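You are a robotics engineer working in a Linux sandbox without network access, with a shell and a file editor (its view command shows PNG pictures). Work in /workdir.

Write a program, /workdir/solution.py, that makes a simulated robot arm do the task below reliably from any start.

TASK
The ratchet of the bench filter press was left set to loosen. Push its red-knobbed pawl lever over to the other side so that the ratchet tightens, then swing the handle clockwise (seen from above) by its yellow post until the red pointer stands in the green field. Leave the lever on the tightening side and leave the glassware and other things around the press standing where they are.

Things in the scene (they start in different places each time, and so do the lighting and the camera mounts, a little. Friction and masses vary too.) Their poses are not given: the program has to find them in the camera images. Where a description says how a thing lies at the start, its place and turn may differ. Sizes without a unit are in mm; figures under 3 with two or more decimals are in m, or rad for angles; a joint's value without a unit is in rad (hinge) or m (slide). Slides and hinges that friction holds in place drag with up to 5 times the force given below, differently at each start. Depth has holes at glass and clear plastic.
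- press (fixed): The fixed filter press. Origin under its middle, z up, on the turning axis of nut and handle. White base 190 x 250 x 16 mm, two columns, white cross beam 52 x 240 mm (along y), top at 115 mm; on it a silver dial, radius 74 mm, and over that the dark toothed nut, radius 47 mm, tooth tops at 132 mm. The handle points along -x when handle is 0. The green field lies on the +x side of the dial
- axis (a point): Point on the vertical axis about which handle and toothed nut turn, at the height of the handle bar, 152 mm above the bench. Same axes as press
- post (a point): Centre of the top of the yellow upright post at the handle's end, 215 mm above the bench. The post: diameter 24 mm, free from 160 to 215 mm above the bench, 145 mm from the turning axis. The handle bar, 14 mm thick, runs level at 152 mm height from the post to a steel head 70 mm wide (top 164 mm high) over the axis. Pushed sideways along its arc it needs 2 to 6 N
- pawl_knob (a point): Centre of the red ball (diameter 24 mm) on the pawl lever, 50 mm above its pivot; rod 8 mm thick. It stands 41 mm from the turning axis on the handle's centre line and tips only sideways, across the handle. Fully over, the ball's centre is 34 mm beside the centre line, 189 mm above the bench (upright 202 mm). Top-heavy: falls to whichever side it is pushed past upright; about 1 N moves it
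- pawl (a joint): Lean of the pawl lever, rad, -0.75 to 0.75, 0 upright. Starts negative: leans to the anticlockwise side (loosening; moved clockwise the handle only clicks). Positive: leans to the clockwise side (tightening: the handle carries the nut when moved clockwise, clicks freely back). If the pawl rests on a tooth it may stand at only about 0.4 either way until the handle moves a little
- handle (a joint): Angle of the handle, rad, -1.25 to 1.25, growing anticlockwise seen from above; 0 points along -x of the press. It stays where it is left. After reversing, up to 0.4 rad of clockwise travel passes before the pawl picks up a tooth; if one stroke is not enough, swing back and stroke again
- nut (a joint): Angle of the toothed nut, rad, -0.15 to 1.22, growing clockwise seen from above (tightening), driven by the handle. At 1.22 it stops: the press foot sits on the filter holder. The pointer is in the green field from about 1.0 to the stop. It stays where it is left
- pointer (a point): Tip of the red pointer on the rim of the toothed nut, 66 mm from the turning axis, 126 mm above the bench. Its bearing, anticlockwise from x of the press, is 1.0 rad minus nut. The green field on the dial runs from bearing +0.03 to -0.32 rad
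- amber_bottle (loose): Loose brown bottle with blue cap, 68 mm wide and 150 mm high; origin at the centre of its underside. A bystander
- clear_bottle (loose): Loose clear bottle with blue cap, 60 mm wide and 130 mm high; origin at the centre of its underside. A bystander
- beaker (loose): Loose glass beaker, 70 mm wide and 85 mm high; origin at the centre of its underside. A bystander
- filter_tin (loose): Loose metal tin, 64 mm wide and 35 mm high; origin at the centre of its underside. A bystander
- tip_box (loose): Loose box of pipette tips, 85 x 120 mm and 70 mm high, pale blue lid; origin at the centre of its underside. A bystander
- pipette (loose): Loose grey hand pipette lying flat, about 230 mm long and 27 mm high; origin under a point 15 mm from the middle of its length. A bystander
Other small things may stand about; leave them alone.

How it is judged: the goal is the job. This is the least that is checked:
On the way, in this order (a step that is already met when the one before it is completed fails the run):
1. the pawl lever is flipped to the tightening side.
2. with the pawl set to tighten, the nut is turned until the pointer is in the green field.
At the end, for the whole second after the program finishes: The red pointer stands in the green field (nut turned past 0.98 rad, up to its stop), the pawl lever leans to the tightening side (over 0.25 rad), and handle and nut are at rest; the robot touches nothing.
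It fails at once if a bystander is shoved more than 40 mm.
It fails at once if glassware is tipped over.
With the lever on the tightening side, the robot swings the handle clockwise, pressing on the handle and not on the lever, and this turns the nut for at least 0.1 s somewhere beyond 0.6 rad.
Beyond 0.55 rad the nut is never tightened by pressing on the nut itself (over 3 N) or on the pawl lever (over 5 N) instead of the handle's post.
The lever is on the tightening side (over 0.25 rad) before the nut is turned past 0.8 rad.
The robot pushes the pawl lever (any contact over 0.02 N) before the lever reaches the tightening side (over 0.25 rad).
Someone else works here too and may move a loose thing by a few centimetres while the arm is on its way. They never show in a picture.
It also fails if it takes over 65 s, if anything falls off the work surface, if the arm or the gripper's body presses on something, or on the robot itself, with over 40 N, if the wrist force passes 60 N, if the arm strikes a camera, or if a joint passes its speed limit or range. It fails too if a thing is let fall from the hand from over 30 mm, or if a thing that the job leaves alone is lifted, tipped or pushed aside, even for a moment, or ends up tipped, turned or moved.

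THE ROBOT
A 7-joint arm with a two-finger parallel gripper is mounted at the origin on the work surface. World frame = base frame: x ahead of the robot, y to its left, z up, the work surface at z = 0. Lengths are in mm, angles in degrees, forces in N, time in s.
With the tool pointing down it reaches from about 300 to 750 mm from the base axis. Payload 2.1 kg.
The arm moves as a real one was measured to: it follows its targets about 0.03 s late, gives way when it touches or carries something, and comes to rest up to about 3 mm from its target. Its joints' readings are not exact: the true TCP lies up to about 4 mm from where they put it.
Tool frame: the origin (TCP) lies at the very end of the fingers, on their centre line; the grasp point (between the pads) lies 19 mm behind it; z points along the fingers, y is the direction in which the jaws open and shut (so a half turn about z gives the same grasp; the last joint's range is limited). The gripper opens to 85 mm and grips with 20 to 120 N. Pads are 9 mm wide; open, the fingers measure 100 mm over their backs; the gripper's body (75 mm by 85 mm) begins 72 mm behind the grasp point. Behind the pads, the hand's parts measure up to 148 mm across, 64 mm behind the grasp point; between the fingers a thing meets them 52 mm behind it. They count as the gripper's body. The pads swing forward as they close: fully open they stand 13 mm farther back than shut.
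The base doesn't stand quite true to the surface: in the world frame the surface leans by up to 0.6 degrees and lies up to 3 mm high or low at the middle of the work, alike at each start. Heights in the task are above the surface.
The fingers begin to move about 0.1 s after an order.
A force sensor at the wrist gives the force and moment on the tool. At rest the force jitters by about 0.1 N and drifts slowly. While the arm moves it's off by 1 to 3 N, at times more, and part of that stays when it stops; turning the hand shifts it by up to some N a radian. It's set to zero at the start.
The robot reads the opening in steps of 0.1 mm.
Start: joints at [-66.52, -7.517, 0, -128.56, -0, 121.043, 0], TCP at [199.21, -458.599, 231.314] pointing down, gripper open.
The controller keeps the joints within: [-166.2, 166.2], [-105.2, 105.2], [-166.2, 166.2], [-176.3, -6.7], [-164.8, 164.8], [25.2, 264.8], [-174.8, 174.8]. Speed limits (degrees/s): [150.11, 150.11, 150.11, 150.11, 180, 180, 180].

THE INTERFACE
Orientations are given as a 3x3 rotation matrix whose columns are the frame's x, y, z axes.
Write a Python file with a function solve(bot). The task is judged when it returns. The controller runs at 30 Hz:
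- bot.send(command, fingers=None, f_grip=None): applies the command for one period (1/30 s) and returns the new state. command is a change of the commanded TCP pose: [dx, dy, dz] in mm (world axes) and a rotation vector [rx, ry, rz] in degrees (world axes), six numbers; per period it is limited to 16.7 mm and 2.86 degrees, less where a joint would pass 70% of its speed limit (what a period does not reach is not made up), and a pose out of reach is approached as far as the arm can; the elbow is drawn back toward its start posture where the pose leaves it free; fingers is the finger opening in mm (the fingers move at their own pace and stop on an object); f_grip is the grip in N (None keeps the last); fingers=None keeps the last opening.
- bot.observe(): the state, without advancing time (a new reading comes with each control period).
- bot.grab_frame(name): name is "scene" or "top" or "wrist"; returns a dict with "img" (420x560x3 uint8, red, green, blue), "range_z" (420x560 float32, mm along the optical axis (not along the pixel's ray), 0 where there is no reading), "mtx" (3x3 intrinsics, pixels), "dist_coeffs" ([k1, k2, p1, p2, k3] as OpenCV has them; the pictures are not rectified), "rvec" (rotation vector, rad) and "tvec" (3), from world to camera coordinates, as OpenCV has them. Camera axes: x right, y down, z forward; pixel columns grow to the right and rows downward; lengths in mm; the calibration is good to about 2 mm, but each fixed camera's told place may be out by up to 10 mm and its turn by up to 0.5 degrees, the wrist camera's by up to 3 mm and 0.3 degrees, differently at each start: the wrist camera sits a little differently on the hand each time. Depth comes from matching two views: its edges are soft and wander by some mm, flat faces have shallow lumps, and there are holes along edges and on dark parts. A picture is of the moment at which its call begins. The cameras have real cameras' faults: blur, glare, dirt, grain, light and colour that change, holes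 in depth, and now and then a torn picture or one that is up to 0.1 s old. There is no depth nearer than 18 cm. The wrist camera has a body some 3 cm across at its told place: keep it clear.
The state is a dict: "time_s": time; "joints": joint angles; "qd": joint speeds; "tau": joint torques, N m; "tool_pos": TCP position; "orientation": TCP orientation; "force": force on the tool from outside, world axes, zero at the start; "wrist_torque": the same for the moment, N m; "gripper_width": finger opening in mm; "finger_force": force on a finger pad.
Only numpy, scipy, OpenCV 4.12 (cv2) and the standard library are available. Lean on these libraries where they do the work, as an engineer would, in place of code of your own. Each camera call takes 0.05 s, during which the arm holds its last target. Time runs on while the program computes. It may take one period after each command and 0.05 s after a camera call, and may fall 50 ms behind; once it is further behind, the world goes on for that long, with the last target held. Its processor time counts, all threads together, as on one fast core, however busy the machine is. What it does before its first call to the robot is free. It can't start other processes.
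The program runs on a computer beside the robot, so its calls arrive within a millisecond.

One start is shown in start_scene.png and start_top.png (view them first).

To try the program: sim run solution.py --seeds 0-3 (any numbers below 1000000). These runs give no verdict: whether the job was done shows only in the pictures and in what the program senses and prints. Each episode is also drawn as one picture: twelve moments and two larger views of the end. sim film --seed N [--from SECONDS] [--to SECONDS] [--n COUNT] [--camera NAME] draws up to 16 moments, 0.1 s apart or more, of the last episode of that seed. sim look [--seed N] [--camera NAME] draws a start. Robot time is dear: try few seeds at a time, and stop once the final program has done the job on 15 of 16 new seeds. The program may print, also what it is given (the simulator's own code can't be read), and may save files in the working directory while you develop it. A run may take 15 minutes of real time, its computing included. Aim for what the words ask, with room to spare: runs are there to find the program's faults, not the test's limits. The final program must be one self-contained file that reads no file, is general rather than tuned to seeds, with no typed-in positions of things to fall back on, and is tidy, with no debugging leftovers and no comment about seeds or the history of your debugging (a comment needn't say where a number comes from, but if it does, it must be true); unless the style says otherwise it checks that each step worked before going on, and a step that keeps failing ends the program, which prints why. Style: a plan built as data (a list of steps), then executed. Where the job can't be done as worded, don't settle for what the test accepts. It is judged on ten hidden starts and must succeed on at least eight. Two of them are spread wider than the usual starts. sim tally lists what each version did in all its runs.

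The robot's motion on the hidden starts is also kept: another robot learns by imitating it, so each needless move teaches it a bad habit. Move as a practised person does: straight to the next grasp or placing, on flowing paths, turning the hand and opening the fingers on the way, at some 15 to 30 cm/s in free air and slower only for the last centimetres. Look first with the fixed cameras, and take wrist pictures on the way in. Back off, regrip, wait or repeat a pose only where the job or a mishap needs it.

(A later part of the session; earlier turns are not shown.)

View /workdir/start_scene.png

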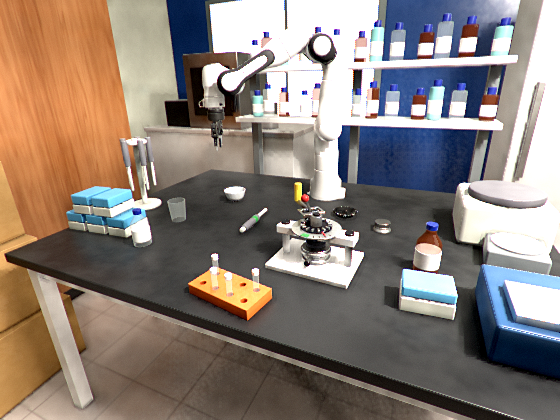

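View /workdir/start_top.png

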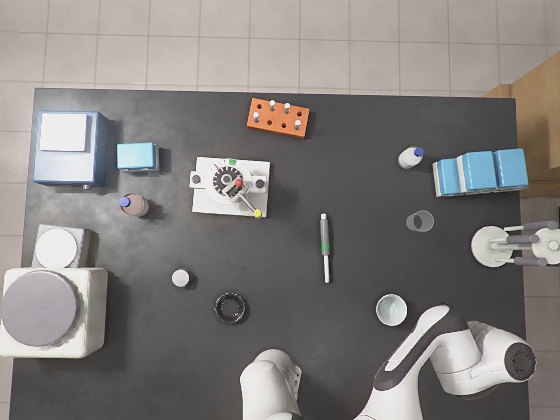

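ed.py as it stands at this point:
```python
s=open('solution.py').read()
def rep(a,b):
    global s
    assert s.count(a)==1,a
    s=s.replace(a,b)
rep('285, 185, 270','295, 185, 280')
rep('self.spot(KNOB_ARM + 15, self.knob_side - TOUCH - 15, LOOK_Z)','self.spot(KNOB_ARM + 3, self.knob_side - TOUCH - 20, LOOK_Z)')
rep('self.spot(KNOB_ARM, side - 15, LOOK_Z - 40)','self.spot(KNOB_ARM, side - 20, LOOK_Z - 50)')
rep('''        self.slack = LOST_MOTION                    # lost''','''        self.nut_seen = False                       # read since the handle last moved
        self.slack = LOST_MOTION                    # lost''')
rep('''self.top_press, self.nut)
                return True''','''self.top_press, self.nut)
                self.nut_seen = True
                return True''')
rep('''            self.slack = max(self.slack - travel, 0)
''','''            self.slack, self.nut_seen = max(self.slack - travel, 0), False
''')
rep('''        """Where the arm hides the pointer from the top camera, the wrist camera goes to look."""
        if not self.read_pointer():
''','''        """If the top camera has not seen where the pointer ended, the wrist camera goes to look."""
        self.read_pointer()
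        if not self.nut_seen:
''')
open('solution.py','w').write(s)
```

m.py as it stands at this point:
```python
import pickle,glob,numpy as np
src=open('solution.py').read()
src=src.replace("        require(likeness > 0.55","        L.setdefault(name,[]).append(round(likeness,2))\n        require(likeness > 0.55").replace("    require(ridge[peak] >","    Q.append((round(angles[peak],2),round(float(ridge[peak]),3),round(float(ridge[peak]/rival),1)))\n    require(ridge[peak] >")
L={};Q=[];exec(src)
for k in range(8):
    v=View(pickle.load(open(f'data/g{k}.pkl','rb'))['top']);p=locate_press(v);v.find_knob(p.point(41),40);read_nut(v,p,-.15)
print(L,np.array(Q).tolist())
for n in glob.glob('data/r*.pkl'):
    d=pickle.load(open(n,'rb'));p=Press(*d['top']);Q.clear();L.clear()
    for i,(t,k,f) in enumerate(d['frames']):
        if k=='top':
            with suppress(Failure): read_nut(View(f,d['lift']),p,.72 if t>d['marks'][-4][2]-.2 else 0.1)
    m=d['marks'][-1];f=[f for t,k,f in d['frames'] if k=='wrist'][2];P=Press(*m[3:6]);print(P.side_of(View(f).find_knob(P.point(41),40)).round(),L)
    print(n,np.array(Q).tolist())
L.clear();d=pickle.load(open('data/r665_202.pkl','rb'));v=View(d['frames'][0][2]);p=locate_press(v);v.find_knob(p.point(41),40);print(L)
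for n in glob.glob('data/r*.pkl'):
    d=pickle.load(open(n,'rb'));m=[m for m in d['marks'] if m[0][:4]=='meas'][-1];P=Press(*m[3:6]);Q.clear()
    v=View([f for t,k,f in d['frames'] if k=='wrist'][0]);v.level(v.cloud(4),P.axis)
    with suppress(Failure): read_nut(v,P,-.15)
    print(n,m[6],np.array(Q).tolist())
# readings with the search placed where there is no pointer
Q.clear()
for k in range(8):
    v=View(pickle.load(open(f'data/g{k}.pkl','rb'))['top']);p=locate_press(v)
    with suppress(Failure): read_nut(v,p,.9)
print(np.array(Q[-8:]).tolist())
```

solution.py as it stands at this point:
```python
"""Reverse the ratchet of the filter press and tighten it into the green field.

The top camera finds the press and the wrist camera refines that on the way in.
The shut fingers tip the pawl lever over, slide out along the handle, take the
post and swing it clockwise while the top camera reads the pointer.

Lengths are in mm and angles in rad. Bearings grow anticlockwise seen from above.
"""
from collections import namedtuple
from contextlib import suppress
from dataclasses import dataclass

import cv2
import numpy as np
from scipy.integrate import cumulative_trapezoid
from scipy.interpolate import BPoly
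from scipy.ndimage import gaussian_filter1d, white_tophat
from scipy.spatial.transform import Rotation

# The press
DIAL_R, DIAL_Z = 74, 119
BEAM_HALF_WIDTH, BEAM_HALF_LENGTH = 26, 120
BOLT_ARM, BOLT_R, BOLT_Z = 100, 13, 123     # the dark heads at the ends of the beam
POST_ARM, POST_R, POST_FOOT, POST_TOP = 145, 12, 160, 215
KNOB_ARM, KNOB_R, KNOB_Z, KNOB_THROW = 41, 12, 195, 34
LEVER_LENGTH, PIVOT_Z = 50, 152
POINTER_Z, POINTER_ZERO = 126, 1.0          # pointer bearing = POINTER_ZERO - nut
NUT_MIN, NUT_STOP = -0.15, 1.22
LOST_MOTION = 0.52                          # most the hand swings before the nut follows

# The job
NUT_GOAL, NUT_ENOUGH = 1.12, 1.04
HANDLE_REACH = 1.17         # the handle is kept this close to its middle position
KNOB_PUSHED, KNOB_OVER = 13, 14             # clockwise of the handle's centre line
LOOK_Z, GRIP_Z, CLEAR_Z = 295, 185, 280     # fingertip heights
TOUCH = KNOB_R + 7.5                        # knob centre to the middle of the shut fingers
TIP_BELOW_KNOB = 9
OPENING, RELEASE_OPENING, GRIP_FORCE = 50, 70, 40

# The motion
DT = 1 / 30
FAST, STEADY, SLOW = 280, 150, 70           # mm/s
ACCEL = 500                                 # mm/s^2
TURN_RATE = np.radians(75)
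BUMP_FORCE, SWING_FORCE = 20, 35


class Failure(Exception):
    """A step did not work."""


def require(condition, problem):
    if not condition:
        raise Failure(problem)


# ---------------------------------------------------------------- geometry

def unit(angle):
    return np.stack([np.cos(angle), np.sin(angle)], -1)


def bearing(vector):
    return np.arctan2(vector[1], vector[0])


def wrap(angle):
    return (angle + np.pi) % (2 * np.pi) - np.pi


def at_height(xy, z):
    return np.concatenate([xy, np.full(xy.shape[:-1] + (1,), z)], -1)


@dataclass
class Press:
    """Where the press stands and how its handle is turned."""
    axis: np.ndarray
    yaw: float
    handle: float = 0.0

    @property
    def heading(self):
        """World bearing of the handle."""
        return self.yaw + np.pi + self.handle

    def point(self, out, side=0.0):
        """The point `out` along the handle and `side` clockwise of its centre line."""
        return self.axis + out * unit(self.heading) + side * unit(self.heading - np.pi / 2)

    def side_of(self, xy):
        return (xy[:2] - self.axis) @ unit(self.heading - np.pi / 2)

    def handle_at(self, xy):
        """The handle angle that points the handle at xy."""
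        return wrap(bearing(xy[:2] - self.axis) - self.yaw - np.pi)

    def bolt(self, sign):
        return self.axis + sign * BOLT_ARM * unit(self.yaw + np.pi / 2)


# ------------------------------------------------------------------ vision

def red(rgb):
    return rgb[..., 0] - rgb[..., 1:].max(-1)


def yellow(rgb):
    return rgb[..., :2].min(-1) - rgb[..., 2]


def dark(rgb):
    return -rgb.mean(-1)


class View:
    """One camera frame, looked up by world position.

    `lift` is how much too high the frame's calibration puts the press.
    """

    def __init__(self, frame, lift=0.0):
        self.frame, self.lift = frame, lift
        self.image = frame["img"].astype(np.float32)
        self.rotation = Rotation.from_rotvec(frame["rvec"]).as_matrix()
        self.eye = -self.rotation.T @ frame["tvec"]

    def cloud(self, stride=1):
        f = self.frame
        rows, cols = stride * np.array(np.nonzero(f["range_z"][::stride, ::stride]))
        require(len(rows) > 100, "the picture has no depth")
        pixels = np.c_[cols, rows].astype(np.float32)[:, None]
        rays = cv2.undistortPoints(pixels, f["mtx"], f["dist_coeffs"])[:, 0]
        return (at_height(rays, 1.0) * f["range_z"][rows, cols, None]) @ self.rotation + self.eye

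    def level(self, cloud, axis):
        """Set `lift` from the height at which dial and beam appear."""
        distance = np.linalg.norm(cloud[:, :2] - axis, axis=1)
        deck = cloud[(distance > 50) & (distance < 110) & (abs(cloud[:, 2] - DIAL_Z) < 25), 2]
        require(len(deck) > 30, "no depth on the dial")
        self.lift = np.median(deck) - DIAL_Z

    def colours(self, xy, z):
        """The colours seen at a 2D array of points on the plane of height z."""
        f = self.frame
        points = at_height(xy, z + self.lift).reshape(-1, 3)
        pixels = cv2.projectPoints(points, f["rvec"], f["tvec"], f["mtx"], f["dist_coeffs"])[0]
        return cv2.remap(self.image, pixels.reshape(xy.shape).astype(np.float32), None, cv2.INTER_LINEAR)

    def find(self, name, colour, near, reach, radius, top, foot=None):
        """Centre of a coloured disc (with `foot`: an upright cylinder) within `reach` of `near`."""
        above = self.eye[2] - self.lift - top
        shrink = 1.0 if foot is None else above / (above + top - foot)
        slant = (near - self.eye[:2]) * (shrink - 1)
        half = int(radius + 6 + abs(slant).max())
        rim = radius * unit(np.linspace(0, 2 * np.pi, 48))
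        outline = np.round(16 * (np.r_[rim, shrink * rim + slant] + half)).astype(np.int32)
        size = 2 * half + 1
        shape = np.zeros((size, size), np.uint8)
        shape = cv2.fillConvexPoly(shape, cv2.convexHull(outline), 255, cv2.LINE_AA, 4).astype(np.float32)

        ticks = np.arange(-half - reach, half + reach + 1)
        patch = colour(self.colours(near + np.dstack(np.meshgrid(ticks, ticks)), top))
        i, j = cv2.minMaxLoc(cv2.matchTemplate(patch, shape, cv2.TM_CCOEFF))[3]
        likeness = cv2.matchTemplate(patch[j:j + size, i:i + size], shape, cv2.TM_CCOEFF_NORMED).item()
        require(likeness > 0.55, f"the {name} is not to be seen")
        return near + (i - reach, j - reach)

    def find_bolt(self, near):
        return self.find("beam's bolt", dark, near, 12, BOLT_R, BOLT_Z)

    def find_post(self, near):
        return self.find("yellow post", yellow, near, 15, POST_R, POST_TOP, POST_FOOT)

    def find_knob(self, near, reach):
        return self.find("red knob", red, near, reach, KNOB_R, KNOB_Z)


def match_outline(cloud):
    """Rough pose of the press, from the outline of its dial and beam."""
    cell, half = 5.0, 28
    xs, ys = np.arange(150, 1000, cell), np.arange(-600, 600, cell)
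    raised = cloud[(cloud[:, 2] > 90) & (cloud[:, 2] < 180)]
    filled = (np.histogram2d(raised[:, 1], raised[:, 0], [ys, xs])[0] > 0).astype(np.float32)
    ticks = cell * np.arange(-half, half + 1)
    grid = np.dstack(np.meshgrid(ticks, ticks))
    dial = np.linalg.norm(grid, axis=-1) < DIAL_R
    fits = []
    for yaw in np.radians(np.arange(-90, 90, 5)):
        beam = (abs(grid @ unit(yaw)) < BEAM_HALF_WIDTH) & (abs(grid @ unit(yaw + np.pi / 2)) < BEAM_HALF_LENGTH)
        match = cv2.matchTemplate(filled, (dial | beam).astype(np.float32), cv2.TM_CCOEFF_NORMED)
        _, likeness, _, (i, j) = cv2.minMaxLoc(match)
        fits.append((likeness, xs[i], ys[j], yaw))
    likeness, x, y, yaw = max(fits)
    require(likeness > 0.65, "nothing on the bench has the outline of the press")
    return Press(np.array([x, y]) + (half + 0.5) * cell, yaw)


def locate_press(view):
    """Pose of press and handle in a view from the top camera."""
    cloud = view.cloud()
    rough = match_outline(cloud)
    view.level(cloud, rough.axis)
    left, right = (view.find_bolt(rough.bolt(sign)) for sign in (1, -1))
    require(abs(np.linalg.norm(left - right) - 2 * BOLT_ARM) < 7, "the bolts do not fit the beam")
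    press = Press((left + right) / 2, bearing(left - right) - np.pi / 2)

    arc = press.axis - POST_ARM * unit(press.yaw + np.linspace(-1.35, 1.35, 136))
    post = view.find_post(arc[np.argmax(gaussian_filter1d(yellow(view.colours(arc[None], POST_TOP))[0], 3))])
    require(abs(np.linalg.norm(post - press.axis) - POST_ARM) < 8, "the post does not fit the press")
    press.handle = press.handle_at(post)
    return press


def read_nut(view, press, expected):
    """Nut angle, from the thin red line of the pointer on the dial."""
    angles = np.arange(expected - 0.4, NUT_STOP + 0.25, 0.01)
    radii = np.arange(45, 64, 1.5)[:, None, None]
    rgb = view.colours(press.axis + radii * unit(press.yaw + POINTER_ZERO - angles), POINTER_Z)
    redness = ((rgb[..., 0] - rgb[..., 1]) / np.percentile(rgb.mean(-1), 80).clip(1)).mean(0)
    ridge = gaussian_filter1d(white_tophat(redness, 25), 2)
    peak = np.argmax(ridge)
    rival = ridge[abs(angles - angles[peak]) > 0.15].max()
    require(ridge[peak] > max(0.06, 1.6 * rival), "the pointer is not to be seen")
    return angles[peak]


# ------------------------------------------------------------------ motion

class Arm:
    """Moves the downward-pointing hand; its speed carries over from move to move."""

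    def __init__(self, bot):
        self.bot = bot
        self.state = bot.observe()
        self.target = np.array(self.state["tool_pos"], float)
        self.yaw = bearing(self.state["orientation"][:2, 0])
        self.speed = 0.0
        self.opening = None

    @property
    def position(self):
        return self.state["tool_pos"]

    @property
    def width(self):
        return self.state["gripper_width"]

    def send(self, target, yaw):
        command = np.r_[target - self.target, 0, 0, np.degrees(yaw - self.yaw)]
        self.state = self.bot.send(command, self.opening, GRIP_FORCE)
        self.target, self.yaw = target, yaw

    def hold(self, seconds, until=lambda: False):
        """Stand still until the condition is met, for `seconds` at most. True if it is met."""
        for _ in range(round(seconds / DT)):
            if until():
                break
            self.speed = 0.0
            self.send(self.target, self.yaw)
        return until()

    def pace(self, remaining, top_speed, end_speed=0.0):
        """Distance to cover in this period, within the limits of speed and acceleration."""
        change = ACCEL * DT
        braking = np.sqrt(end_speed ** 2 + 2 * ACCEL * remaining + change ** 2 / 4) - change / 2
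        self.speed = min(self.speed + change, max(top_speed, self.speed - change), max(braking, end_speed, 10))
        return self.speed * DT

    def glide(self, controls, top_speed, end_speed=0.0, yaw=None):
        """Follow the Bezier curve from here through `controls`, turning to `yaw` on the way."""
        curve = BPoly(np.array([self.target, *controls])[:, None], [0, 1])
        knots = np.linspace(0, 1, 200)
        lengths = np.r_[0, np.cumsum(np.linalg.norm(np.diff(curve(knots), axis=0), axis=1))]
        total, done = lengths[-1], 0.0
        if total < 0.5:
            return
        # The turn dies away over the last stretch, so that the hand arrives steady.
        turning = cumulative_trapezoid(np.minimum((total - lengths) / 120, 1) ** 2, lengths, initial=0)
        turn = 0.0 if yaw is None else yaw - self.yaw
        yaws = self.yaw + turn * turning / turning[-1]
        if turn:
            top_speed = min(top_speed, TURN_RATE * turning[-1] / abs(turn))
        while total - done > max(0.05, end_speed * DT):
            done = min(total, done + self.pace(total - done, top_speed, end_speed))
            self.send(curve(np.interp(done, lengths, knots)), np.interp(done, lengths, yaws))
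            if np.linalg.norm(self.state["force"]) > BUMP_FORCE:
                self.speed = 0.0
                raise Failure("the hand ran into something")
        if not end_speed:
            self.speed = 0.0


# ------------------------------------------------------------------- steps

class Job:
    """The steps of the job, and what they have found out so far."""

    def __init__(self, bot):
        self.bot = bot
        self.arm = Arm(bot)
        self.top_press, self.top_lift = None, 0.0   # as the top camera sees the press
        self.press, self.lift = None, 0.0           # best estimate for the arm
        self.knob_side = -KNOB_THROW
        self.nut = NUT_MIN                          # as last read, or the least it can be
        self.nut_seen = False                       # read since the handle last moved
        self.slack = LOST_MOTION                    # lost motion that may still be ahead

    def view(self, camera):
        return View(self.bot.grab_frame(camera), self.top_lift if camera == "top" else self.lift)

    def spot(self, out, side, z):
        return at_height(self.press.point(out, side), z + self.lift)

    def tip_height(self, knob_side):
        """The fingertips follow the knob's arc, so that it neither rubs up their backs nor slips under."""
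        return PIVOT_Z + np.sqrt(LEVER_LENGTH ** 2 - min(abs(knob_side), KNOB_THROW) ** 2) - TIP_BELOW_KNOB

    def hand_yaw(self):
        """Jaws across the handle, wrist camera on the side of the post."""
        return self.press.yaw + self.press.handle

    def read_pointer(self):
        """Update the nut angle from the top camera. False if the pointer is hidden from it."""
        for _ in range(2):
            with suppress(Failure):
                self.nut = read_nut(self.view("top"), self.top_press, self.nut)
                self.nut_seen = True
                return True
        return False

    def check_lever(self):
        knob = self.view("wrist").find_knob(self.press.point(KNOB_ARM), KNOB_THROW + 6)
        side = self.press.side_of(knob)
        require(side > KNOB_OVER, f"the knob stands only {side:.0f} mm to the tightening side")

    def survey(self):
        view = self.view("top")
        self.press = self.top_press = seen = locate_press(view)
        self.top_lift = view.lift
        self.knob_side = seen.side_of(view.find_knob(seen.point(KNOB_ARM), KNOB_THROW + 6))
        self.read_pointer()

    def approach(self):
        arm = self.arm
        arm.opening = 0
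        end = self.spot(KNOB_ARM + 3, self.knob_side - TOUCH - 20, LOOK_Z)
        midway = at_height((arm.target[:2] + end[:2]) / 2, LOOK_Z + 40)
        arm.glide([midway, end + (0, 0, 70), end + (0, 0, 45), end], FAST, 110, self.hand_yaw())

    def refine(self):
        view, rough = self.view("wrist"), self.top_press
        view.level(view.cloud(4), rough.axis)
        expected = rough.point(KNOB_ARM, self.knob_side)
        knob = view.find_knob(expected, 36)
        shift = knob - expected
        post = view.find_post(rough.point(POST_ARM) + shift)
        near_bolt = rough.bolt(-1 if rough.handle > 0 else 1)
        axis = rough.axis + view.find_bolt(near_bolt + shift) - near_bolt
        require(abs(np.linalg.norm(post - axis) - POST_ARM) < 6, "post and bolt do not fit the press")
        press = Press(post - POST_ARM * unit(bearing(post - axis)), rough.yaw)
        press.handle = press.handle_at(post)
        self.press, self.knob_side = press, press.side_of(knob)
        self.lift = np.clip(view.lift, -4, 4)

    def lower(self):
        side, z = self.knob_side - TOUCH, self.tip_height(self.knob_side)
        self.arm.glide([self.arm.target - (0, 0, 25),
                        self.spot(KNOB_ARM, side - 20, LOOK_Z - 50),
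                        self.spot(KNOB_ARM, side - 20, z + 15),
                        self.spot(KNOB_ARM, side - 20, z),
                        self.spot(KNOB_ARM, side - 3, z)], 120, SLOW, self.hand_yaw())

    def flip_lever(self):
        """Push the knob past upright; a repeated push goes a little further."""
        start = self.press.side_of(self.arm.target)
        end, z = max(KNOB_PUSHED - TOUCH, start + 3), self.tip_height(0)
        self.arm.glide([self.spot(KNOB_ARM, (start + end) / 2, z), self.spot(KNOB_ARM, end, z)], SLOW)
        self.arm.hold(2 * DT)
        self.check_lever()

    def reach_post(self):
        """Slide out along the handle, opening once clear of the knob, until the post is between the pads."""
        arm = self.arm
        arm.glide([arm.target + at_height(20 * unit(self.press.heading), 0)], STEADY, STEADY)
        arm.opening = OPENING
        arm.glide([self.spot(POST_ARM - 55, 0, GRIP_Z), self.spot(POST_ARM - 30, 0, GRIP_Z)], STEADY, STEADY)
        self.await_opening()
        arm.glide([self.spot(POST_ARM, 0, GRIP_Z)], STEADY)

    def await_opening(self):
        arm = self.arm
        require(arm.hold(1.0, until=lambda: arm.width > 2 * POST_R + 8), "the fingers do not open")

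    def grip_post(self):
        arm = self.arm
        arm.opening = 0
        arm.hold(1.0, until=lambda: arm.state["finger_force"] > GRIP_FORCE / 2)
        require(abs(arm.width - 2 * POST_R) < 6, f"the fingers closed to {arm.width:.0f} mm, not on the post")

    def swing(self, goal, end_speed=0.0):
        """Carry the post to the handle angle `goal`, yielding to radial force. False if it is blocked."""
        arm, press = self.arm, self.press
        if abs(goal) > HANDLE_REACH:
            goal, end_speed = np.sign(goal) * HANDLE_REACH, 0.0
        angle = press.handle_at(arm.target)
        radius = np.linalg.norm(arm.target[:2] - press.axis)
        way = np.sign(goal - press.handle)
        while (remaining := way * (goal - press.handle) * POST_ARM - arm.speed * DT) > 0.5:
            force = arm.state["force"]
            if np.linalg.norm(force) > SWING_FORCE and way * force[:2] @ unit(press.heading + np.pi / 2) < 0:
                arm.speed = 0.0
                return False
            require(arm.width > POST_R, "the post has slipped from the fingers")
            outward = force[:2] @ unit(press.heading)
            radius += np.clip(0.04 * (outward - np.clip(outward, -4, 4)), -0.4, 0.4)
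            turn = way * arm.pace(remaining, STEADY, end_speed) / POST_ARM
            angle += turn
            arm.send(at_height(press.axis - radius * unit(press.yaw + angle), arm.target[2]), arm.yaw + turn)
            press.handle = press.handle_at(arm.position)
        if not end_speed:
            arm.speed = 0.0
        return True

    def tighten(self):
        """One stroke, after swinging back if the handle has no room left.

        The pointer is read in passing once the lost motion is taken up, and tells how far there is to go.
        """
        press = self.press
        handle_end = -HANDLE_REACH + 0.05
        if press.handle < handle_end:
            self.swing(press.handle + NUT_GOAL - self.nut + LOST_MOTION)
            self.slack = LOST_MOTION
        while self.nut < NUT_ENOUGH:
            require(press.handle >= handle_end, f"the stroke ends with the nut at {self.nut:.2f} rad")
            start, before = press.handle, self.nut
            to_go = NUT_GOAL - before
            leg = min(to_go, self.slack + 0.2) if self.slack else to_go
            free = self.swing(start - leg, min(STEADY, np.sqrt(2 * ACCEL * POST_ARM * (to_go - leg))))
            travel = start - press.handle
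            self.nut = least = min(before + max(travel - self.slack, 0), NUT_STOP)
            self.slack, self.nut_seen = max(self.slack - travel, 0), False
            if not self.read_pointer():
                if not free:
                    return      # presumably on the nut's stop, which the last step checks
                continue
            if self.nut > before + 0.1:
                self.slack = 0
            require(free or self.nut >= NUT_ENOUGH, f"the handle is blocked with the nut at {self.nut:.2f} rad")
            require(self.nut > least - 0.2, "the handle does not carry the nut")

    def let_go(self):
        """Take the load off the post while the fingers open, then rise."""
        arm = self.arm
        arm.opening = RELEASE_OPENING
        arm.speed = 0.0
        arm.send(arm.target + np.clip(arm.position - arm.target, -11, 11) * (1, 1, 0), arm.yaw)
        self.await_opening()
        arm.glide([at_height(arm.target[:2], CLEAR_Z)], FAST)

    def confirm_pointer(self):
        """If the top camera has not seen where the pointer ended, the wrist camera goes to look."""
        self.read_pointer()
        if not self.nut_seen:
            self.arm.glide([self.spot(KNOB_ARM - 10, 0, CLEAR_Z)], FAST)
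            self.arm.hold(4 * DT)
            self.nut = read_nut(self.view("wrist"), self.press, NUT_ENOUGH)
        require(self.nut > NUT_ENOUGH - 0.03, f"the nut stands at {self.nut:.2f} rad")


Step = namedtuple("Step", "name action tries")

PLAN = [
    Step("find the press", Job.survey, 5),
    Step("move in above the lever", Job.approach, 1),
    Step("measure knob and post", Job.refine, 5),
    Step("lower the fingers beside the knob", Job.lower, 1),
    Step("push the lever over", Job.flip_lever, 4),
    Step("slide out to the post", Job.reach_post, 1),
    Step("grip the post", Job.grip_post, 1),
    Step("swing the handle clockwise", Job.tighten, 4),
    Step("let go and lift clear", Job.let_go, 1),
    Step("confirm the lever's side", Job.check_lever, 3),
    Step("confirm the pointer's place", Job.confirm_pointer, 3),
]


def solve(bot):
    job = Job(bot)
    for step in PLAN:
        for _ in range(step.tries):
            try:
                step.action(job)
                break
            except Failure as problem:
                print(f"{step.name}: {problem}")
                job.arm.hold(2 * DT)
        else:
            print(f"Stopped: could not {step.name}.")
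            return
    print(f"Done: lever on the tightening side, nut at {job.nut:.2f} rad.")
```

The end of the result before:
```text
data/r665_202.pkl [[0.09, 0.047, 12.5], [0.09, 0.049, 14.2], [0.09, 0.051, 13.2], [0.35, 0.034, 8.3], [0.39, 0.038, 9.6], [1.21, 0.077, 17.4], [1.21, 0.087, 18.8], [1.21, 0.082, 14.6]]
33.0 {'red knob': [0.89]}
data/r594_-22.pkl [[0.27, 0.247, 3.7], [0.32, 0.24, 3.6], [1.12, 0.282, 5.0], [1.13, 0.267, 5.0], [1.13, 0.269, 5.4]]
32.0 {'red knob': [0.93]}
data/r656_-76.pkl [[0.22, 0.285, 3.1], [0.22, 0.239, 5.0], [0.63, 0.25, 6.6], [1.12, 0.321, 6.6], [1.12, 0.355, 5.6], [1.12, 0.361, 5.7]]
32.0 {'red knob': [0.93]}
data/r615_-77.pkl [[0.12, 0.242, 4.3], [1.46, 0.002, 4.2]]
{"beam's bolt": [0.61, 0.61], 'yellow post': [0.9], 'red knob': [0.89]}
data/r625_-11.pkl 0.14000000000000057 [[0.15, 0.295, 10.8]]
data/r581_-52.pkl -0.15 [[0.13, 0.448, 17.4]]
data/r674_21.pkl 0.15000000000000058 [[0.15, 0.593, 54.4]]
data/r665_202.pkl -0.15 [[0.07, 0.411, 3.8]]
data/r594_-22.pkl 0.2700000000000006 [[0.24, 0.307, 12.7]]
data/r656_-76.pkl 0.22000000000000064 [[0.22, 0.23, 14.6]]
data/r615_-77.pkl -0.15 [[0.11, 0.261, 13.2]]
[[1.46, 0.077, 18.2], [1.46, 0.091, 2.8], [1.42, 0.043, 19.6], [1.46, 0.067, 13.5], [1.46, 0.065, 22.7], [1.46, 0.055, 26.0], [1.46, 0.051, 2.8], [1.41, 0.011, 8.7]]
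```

```bash
cd /workdir; cat > ed.py <<'E'
s=open('solution.py').read()
def rep(a,b):
    global s
    assert s.count(a)==1,a
    s=s.replace(a,b)
rep('''    angles = np.arange(expected - 0.4, NUT_STOP + 0.25, 0.01)
''','''    pad = 25
    angles = np.arange(expected - 0.4 - pad / 100, NUT_STOP + 0.08 + pad / 100, 0.01)
''')
rep('''    ridge = gaussian_filter1d(white_tophat(redness, 25), 2)
''','''    ridge, angles = gaussian_filter1d(white_tophat(redness, pad), 2)[pad:-pad], angles[pad:-pad]
''')
rep('max(0.06, 1.6 * rival)','max(0.02, 2.2 * rival)')
a=s.index('        half = int(radius + 6');b=s.index('        require(likeness > 0.55')
s=s[:a]+'''        half = int(radius + 6 + abs(slant).max())
        rim = radius * unit(np.linspace(0, 2 * np.pi, 48))
        outline = np.round(16 * (np.r_[rim, shrink * rim + slant] + half)).astype(np.int32)
        size = 2 * half + 1
        shape = cv2.fillConvexPoly(np.zeros((size, size), np.uint8), cv2.convexHull(outline), 255, cv2.LINE_AA, 4)
        surround = cv2.dilate(shape, cv2.getStructuringElement(cv2.MORPH_ELLIPSE, (7, 7))) > 0
        kernel = np.where(surround, shape - shape[surround].mean(), 0).astype(np.float32)

        ticks = np.arange(-half - reach, half + reach + 1)
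        patch = colour(self.colours(near + np.dstack(np.meshgrid(ticks, ticks)), top))
        i, j = cv2.minMaxLoc(cv2.matchTemplate(patch, kernel, cv2.TM_CCORR))[3]
        found = patch[j:j + size, i:i + size][surround]
        likeness = np.corrcoef(found, shape[surround])[0, 1] if np.ptp(found) else 0
'''+s[b:]
rep('likeness > 0.55','likeness > 0.5')
rep('"beam\'s bolt", dark, near, 12,','"beam\'s bolt", dark, near, 8,')
rep('np.arange(-90, 90, 5)','np.arange(-90, 90, 2.5)')
rep('''    rough = match_outline(cloud)
    view.level(cloud, rough.axis)
    left, right = (view.find_bolt(rough.bolt(sign)) for sign in (1, -1))
    require(abs(np.linalg.norm(left - right) - 2 * BOLT_ARM) < 7, "the bolts do not fit the beam")
    press = Press((left + right) / 2, bearing(left - right) - np.pi / 2)
''','''    press = match_outline(cloud)
    view.level(cloud, press.axis)
    with suppress(Failure):     # where glare hides the bolts, the outline has to do
        left, right = (view.find_bolt(press.bolt(sign)) for sign in (1, -1))
        if abs(np.linalg.norm(left - right) - 2 * BOLT_ARM) < 5:
            press = Press((left + right) / 2, bearing(left - right) - np.pi / 2)
''')
rep('''        near_bolt = rough.bolt(-1 if rough.handle > 0 else 1)
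        axis = rough.axis + view.find_bolt(near_bolt + shift) - near_bolt
        require(abs(np.linalg.norm(post - axis) - POST_ARM) < 6, "post and bolt do not fit the press")
''','''        axis = rough.axis + shift
        require(abs(np.linalg.norm(post - axis) - POST_ARM) < 7, "knob and post do not fit the press")
''')
rep('''        self.lift = np.clip(view.lift, -4, 4)
''','''        self.lift = np.clip(view.lift, -4, 4)
        if not self.nut_seen:
            with suppress(Failure):
                self.nut = read_nut(view, press, self.nut)
''')
rep('self.spot(KNOB_ARM + 3, self.knob','self.spot(KNOB_ARM + 8, self.knob')
rep('''        way = np.sign(goal - press.handle)
''','''        way = np.sign(goal - press.handle)
        limit = SWING_FORCE
        if way < 0 and not self.slack:      # the nut's drag is already in the reading
            limit = min(limit, np.linalg.norm(arm.state["force"]) + STOP_FORCE)
''')
rep('np.linalg.norm(force) > SWING_FORCE and','np.linalg.norm(force) > limit and')
rep('BUMP_FORCE, SWING_FORCE = 20, 35','''BUMP_FORCE, SWING_FORCE = 20, 35            # N, limits in free air and on the handle
STOP_FORCE = 14                             # N, the rise that means the nut has met its stop''')
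open('solution.py','w').write(s)
E
python3 ed.py; cat > m.py <<'E'
import pickle,glob,numpy as np
src=open('solution.py').read()
src=src.replace("        require(likeness > 0.5","        L.setdefault(name,[]).append(round(float(likeness),2))\n        require(likeness > 0.5").replace("    require(ridge[peak] >","    Q.append((round(angles[peak],2),round(float(ridge[peak]),3),round(float(ridge[peak]/rival),1)))\n    require(ridge[peak] >")
L={};Q=[];exec(src)
np.set_printoptions(precision=2,suppress=True)
tops=[pickle.load(open(f'data/g{k}.pkl','rb'))['top'] for k in range(8)]+[pickle.load(open('data/r665_202.pkl','rb'))['frames'][0][2]]
for f in tops:
    v=View(f);p=locate_press(v);r=match_outline(v.cloud());v.find_knob(p.point(41),40);read_nut(v,p,-.15)
    with suppress(Failure): read_nut(v,p,.9)
    print(p.axis,r.axis-p.axis,round(r.yaw-p.yaw,3),np.array(Q).tolist());Q.clear()
print(L)
for n in glob.glob('data/r*.pkl'):
    d=pickle.load(open(n,'rb'));Q.clear();L.clear()
    W=[f for t,k,f in d['frames'] if k=='wrist']
    class B:
        def observe(s): return d['log'][0][1]
        def grab_frame(s,k): return d['frames'][0][2] if k=='top' else W[0]
    j=Job(B());j.survey();j.refine();m=[m for m in d['marks'] if m[0][:4]=='meas'][-1]
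    Q.clear()
    for i,(t,k,f) in enumerate(d['frames']):
        if k=='top':
            with suppress(Failure): read_nut(View(f,j.top_lift),j.top_press,1.12 if t>d['marks'][-4][2]-.2 else 0.1)
    s1=j.press.side_of(View(W[1]).find_knob(j.press.point(41),40))
    m2=d['marks'][-1];P=Press(*m2[3:6]);s2=P.side_of(View(W[2]).find_knob(P.point(41),40))
    print(n,j.press.axis-m[3],round(j.knob_side-m[7],1),round(s1),round(s2),L,'\n  ',np.array(Q).tolist())
E
python3 m.py
```

```text
[674.5  20.5] [ 3. -3.] -0.045 [[0.14, 0.22, 38.7], [0.59, 0.006, 2.5]]
[656.  -76.5] [ 1.5 -1. ] 0.017 [[0.22, 0.281, 8.6], [0.71, 0.033, 4.2]]
[625.5 -11. ] [ 2.  -1.5] -0.002 [[0.14, 0.253, 77.9], [0.74, 0.002, 9.9]]
[595. -22.] [ 2.5 -0.5] 0.007 [[0.27, 0.251, 48.2], [0.85, 0.005, 3.5]]
[581.  -52.5] [1.5 0. ] 0.005 [[0.12, 0.236, 78.9], [0.65, 0.003, 1.2]]
[614.5 -77.5] [3. 0.] 0.042 [[0.12, 0.238, 81.9], [0.74, 0.002, 4.4]]
[517.   53.5] [ 0.5 -1. ] 0.005 [[0.19, 0.267, 15.1], [0.67, 0.018, 13.9]]
[631.  163.5] [1.5 4. ] 0.035 [[0.27, 0.14, 49.9], [0.69, 0.001, 1.4]]
[665.5 202. ] [2.  5.5] -0.011 [[0.08, 0.046, 12.3], [0.69, 0.003, 4.5]]
{"beam's bolt": [0.95, 0.92, 0.95, 0.91, 0.94, 0.93, 0.92, 0.88, 0.95, 0.93, 0.94, 0.92, 0.95, 0.86, 0.93, 0.87, 0.6, 0.59], 'yellow post': [0.9, 0.85, 0.82, 0.86, 0.88, 0.82, 0.81, 0.8, 0.81], 'red knob': [0.9, 0.89, 0.88, 0.88, 0.89, 0.88, 0.89, 0.86, 0.83]}
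data/r625_-11.pkl [-1.73  1.  ] -1.4 19 33 {"beam's bolt": [0.94, 0.93], 'yellow post': [0.82, 0.79], 'red knob': [0.88, 0.89, 0.88, 0.86]} 
   [[0.14, 0.253, 77.1], [0.14, 0.248, 59.7], [0.46, 0.214, 66.7], [0.84, 0.244, 50.0], [0.85, 0.257, 53.3], [0.97, 0.241, 43.8], [1.12, 0.298, 60.8], [1.13, 0.339, 65.9], [1.13, 0.335, 41.4]]
data/r581_-52.pkl [0.05 0.81] -0.3 20 35 {"beam's bolt": [0.95, 0.93], 'yellow post': [0.88, 0.71], 'red knob': [0.89, 0.9, 0.89, 0.91]} 
   [[0.12, 0.237, 79.1], [0.75, 0.005, 7.1]]
data/r674_21.pkl [-1.4   0.27] -0.7 19 30 {"beam's bolt": [0.95, 0.92], 'yellow post': [0.9, 0.75], 'red knob': [0.9, 0.91, 0.9, 0.9]} 
   [[0.14, 0.221, 38.8], [0.14, 0.224, 37.8], [0.36, 0.25, 26.2], [1.11, 0.346, 80.4], [1.11, 0.356, 109.9], [1.11, 0.352, 118.3]]
data/r665_202.pkl [-0.67  0.25] -0.5 20 35 {"beam's bolt": [0.6, 0.59], 'yellow post': [0.81, 0.78], 'red knob': [0.83, 0.92, 0.84, 0.87]} 
   [[0.08, 0.046, 12.3], [0.08, 0.048, 13.9], [0.08, 0.051, 13.0], [0.35, 0.034, 8.3], [0.39, 0.039, 9.7], [1.21, 0.076, 24.4], [1.2, 0.087, 30.5], [1.2, 0.082, 19.9]]
data/r594_-22.pkl [-0.54  1.78] -1.5 21 33 {"beam's bolt": [0.92, 0.88], 'yellow post': [0.86, 0.81], 'red knob': [0.88, 0.88, 0.85, 0.84]} 
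   [[0.27, 0.25, 48.4], [0.86, 0.004, 5.6], [1.13, 0.297, 44.0], [1.14, 0.279, 53.1], [1.14, 0.281, 35.2]]
data/r656_-76.pkl [-0.79  1.28] -1.1 22 32 {"beam's bolt": [0.95, 0.91], 'yellow post': [0.85, 0.75], 'red knob': [0.89, 0.86, 0.82, 0.89]} 
   [[0.22, 0.282, 8.7], [0.23, 0.24, 16.1], [0.64, 0.25, 13.6], [1.12, 0.32, 36.8], [1.12, 0.354, 49.0], [1.13, 0.361, 52.1]]
data/r615_-77.pkl [0.17 0.39] -0.0 29 33 {"beam's bolt": [0.94, 0.92], 'yellow post': [0.82, 0.76], 'red knob': [0.88, 0.91, 0.9, 0.9]} 
   [[0.12, 0.238, 122.4], [0.84, 0.0, 1.4]]
```

```bash
cd /workdir; cat > ed.py <<'E'
s=open('solution.py').read()
def rep(a,b):
    global s
    assert s.count(a)==1,a
    s=s.replace(a,b)
rep('''    redness = ((rgb[..., 0] - rgb[..., 1]) / np.percentile(rgb.mean(-1), 80).clip(1)).mean(0)
''','''    redness = (rgb[..., 0] - rgb[..., 1]) / np.percentile(rgb.mean(-1), 80).clip(1)
    grain = np.median(abs(redness[:, 8:] - redness[:, :-8]))
''')
rep('white_tophat(redness, pad)','white_tophat(redness.mean(0), pad)')
rep('max(0.02, 2.2 * rival)','max(0.02, 2 * grain, 2.2 * rival)')
open('solution.py','w').write(s)
E
python3 ed.py; sed -i 's#round(float(ridge\[peak\]/rival),1)#round(2*float(grain),3)#' m.py; python3 m.py | grep -v bolt; sim run solution.py --seeds 105
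```

```text
[674.5  20.5] [ 3. -3.] -0.045 [[0.14, 0.22, 0.01], [0.59, 0.006, 0.012]]
[656.  -76.5] [ 1.5 -1. ] 0.017 [[0.22, 0.281, 0.048], [0.71, 0.033, 0.054]]
[625.5 -11. ] [ 2.  -1.5] -0.002 [[0.14, 0.253, 0.011], [0.74, 0.002, 0.011]]
[595. -22.] [ 2.5 -0.5] 0.007 [[0.27, 0.251, 0.009], [0.85, 0.005, 0.015]]
[581.  -52.5] [1.5 0. ] 0.005 [[0.12, 0.236, 0.008], [0.65, 0.003, 0.009]]
[614.5 -77.5] [3. 0.] 0.042 [[0.12, 0.238, 0.007], [0.74, 0.002, 0.008]]
[517.   53.5] [ 0.5 -1. ] 0.005 [[0.19, 0.267, 0.025], [0.67, 0.018, 0.034]]
[631.  163.5] [1.5 4. ] 0.035 [[0.27, 0.14, 0.005], [0.69, 0.001, 0.007]]
[665.5 202. ] [2.  5.5] -0.011 [[0.08, 0.046, 0.0], [0.69, 0.003, 0.002]]
   [[0.14, 0.253, 0.012], [0.14, 0.248, 0.012], [0.46, 0.214, 0.012], [0.84, 0.244, 0.011], [0.85, 0.257, 0.01], [0.97, 0.241, 0.011], [1.12, 0.298, 0.023], [1.13, 0.339, 0.024], [1.13, 0.335, 0.023]]
   [[0.12, 0.237, 0.009], [0.75, 0.005, 0.007]]
   [[0.14, 0.221, 0.013], [0.14, 0.224, 0.012], [0.36, 0.25, 0.013], [1.11, 0.346, 0.027], [1.11, 0.356, 0.029], [1.11, 0.352, 0.031]]
   [[0.08, 0.046, 0.001], [0.08, 0.048, 0.001], [0.08, 0.051, 0.001], [0.35, 0.034, 0.001], [0.39, 0.039, 0.002], [1.21, 0.076, 0.007], [1.2, 0.087, 0.007], [1.2, 0.082, 0.009]]
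   [[0.27, 0.25, 0.011], [0.86, 0.004, 0.012], [1.13, 0.297, 0.023], [1.14, 0.279, 0.021], [1.14, 0.281, 0.021]]
   [[0.22, 0.282, 0.048], [0.23, 0.24, 0.037], [0.64, 0.25, 0.043], [1.12, 0.32, 0.058], [1.12, 0.354, 0.057], [1.13, 0.361, 0.051]]
   [[0.12, 0.238, 0.008], [0.84, 0.0, 0.0]]
seed 105: ran (10.6 s)
  peaks (forces smoothed over 0.04 s; joint_speed as a share of its limit): {'wrist_N': 5.82, 'joint_speed': 0.47}
  printed:
    Done: lever on the tightening side, nut at 1.07 rad.
seed 105 drawn, picture: /workdir/pics/film_31_105.png
1 run
```

```bash
cd /workdir; sim run solution.py --seeds 200-207 | grep -v -e printed -e drawn
```

```text
seed 200: ran (10.27 s)
  peaks (forces smoothed over 0.04 s; joint_speed as a share of its limit): {'wrist_N': 9.0, 'joint_speed': 0.48}
    Done: lever on the tightening side, nut at 1.12 rad.
seed 201: ran (9.77 s)
  peaks (forces smoothed over 0.04 s; joint_speed as a share of its limit): {'wrist_N': 6.18, 'joint_speed': 0.49}
    Done: lever on the tightening side, nut at 1.11 rad.
seed 202: ran (9.45 s, 0.05 s of it while the program computed)
  peaks (forces smoothed over 0.04 s; joint_speed as a share of its limit): {'wrist_N': 6.43, 'joint_speed': 0.47}
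    Done: lever on the tightening side, nut at 1.16 rad.
seed 203: ran (9.73 s)
  peaks (forces smoothed over 0.04 s; joint_speed as a share of its limit): {'wrist_N': 6.35, 'joint_speed': 0.48}
    Done: lever on the tightening side, nut at 1.16 rad.
seed 204: ran (10.17 s)
  peaks (forces smoothed over 0.04 s; joint_speed as a share of its limit): {'wrist_N': 7.62, 'joint_speed': 0.46}
    Done: lever on the tightening side, nut at 1.11 rad.
seed 205: ran (9.83 s)
  peaks (forces smoothed over 0.04 s; joint_speed as a share of its limit): {'wrist_N': 10.24, 'joint_speed': 0.47}
    Done: lever on the tightening side, nut at 1.12 rad.
seed 206: ran (10.23 s)
  peaks (forces smoothed over 0.04 s; joint_speed as a share of its limit): {'wrist_N': 9.04, 'joint_speed': 0.46}
    Done: lever on the tightening side, nut at 1.11 rad.
seed 207: ran (9.75 s, 0.05 s of it while the program computed)
  peaks (forces smoothed over 0.04 s; joint_speed as a share of its limit): {'wrist_N': 7.42, 'joint_speed': 0.43}
    Done: lever on the tightening side, nut at 1.11 rad.
8 run
```

```bash
cd /workdir; sim run solution.py --seeds 208-215 | grep -v -e printed -e drawn; python3 - <<'E'
import cv2,glob,numpy as np
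T=[]
for s in range(200,216):
    im=cv2.imread(glob.glob(f'pics/film_*_{s}.png')[0])
    w=cv2.resize(im[875:1125,150:450],(300,250)); t=cv2.resize(im[775:925,800:1000],None,fx=5/3,fy=5/3,interpolation=cv2.INTER_CUBIC)
    T.append(cv2.putText(np.hstack([w,t[:250]]),str(s),(5,20),0,.7,(0,255,255),2))
T+= [T[0]*0]*2
cv2.imwrite('t.png',np.vstack([np.hstack(T[i:i+3]) for i in range(0,18,3)]))
E
sim tally
```

View /workdir/t.png

```text
seed 208: ran (10.12 s, 0.05 s of it while the program computed)
  peaks (forces smoothed over 0.04 s; joint_speed as a share of its limit): {'wrist_N': 7.19, 'joint_speed': 0.48}
    Done: lever on the tightening side, nut at 1.11 rad.
seed 209: ran (10.12 s, 0.06 s of it while the program computed)
  peaks (forces smoothed over 0.04 s; joint_speed as a share of its limit): {'wrist_N': 6.77, 'joint_speed': 0.47}
    Done: lever on the tightening side, nut at 1.11 rad.
seed 210: ran (10.02 s, 0.06 s of it while the program computed)
  peaks (forces smoothed over 0.04 s; joint_speed as a share of its limit): {'wrist_N': 7.19, 'joint_speed': 0.47}
    Done: lever on the tightening side, nut at 1.15 rad.
seed 211: ran (9.69 s, 0.06 s of it while the program computed)
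  peaks (forces smoothed over 0.04 s; joint_speed as a share of its limit): {'wrist_N': 5.45, 'joint_speed': 0.46}
    Done: lever on the tightening side, nut at 1.12 rad.
seed 212: ran (10.17 s)
  peaks (forces smoothed over 0.04 s; joint_speed as a share of its limit): {'wrist_N': 7.27, 'joint_speed': 0.51}
    Done: lever on the tightening side, nut at 1.11 rad.
seed 213: ran (10.23 s)
  peaks (forces smoothed over 0.04 s; joint_speed as a share of its limit): {'wrist_N': 7.11, 'joint_speed': 0.49}
    Done: lever on the tightening side, nut at 1.12 rad.
seed 214: ran (9.47 s)
  peaks (forces smoothed over 0.04 s; joint_speed as a share of its limit): {'wrist_N': 7.61, 'joint_speed': 0.45}
    Done: lever on the tightening side, nut at 1.11 rad.
seed 215: ran (10.13 s)
  peaks (forces smoothed over 0.04 s; joint_speed as a share of its limit): {'wrist_N': 7.28, 'joint_speed': 0.44}
    Done: lever on the tightening side, nut at 1.10 rad.
8 run
version 1, grab.py: 8 runs, on seeds 0-7; peak wrist force 0 N, highest fall 0 mm, largest shift of a thing to be left alone 0 mm
version 2, d1.py: 2 runs, on seeds 0-1; peak wrist force 1 N, highest fall 0 mm, largest shift of a thing to be left alone 0 mm
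version 3, dev.py: 2 runs, on seeds 0-1; peak wrist force 8 N, highest fall 0 mm, largest shift of a thing to be left alone 0 mm
version 4, grab.py: 1 runs, on seeds 6; peak wrist force 0 N, highest fall 0 mm, largest shift of a thing to be left alone 0 mm
version 5, grab.py: 1 runs, on seeds 6; peak wrist force 0 N, highest fall 0 mm, largest shift of a thing to be left alone 0 mm
version 6, dev.py: 4 runs, on seeds 1-4; peak wrist force 9 N, highest fall 0 mm, largest shift of a thing to be left alone 0 mm
version 7, devA.py: 1 runs, on seeds 3; peak wrist force 7 N, highest fall 0 mm, largest shift of a thing to be left alone 0 mm
version 8, devB.py: 2 runs, on seeds 4-5; peak wrist force 34 N, highest fall 0 mm, largest shift of a thing to be left alone 0 mm
version 9, solution.py: 8 runs, on seeds 100-107; peak wrist force 39 N, highest fall 0 mm, largest shift of a thing to be left alone 0 mm
version 10, dev.py: 1 runs, on seeds 105; peak wrist force 39 N, highest fall 0 mm, largest shift of a thing to be left alone 0 mm
version 11, solution.py as it stands: 17 runs, on seeds 105,200-215; peak wrist force 10 N, highest fall 0 mm, largest shift of a thing to be left alone 0 mm
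```

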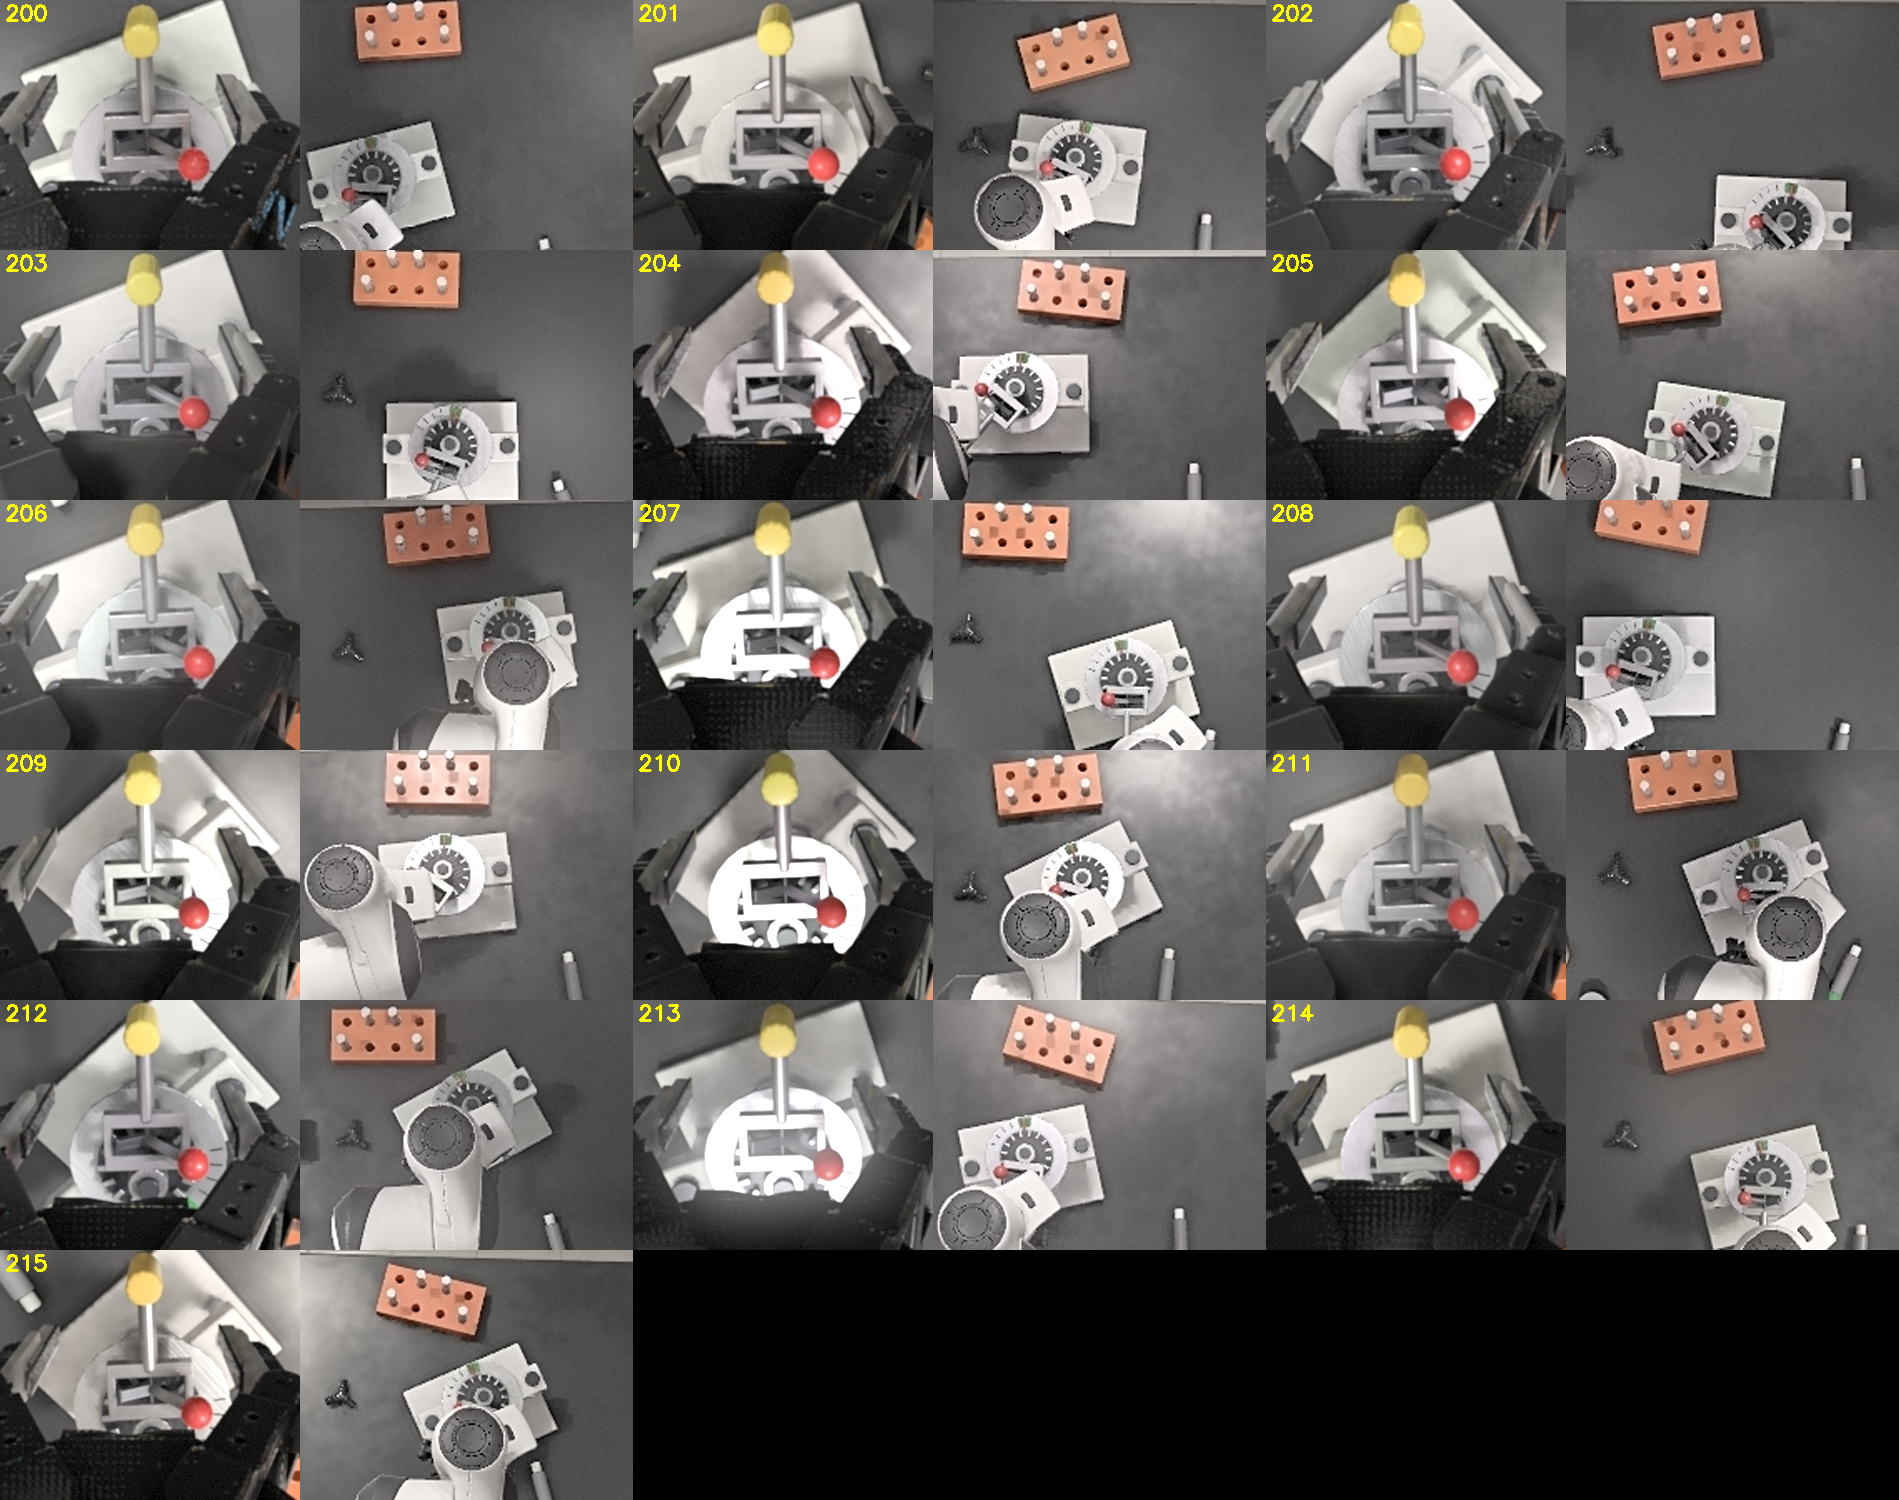

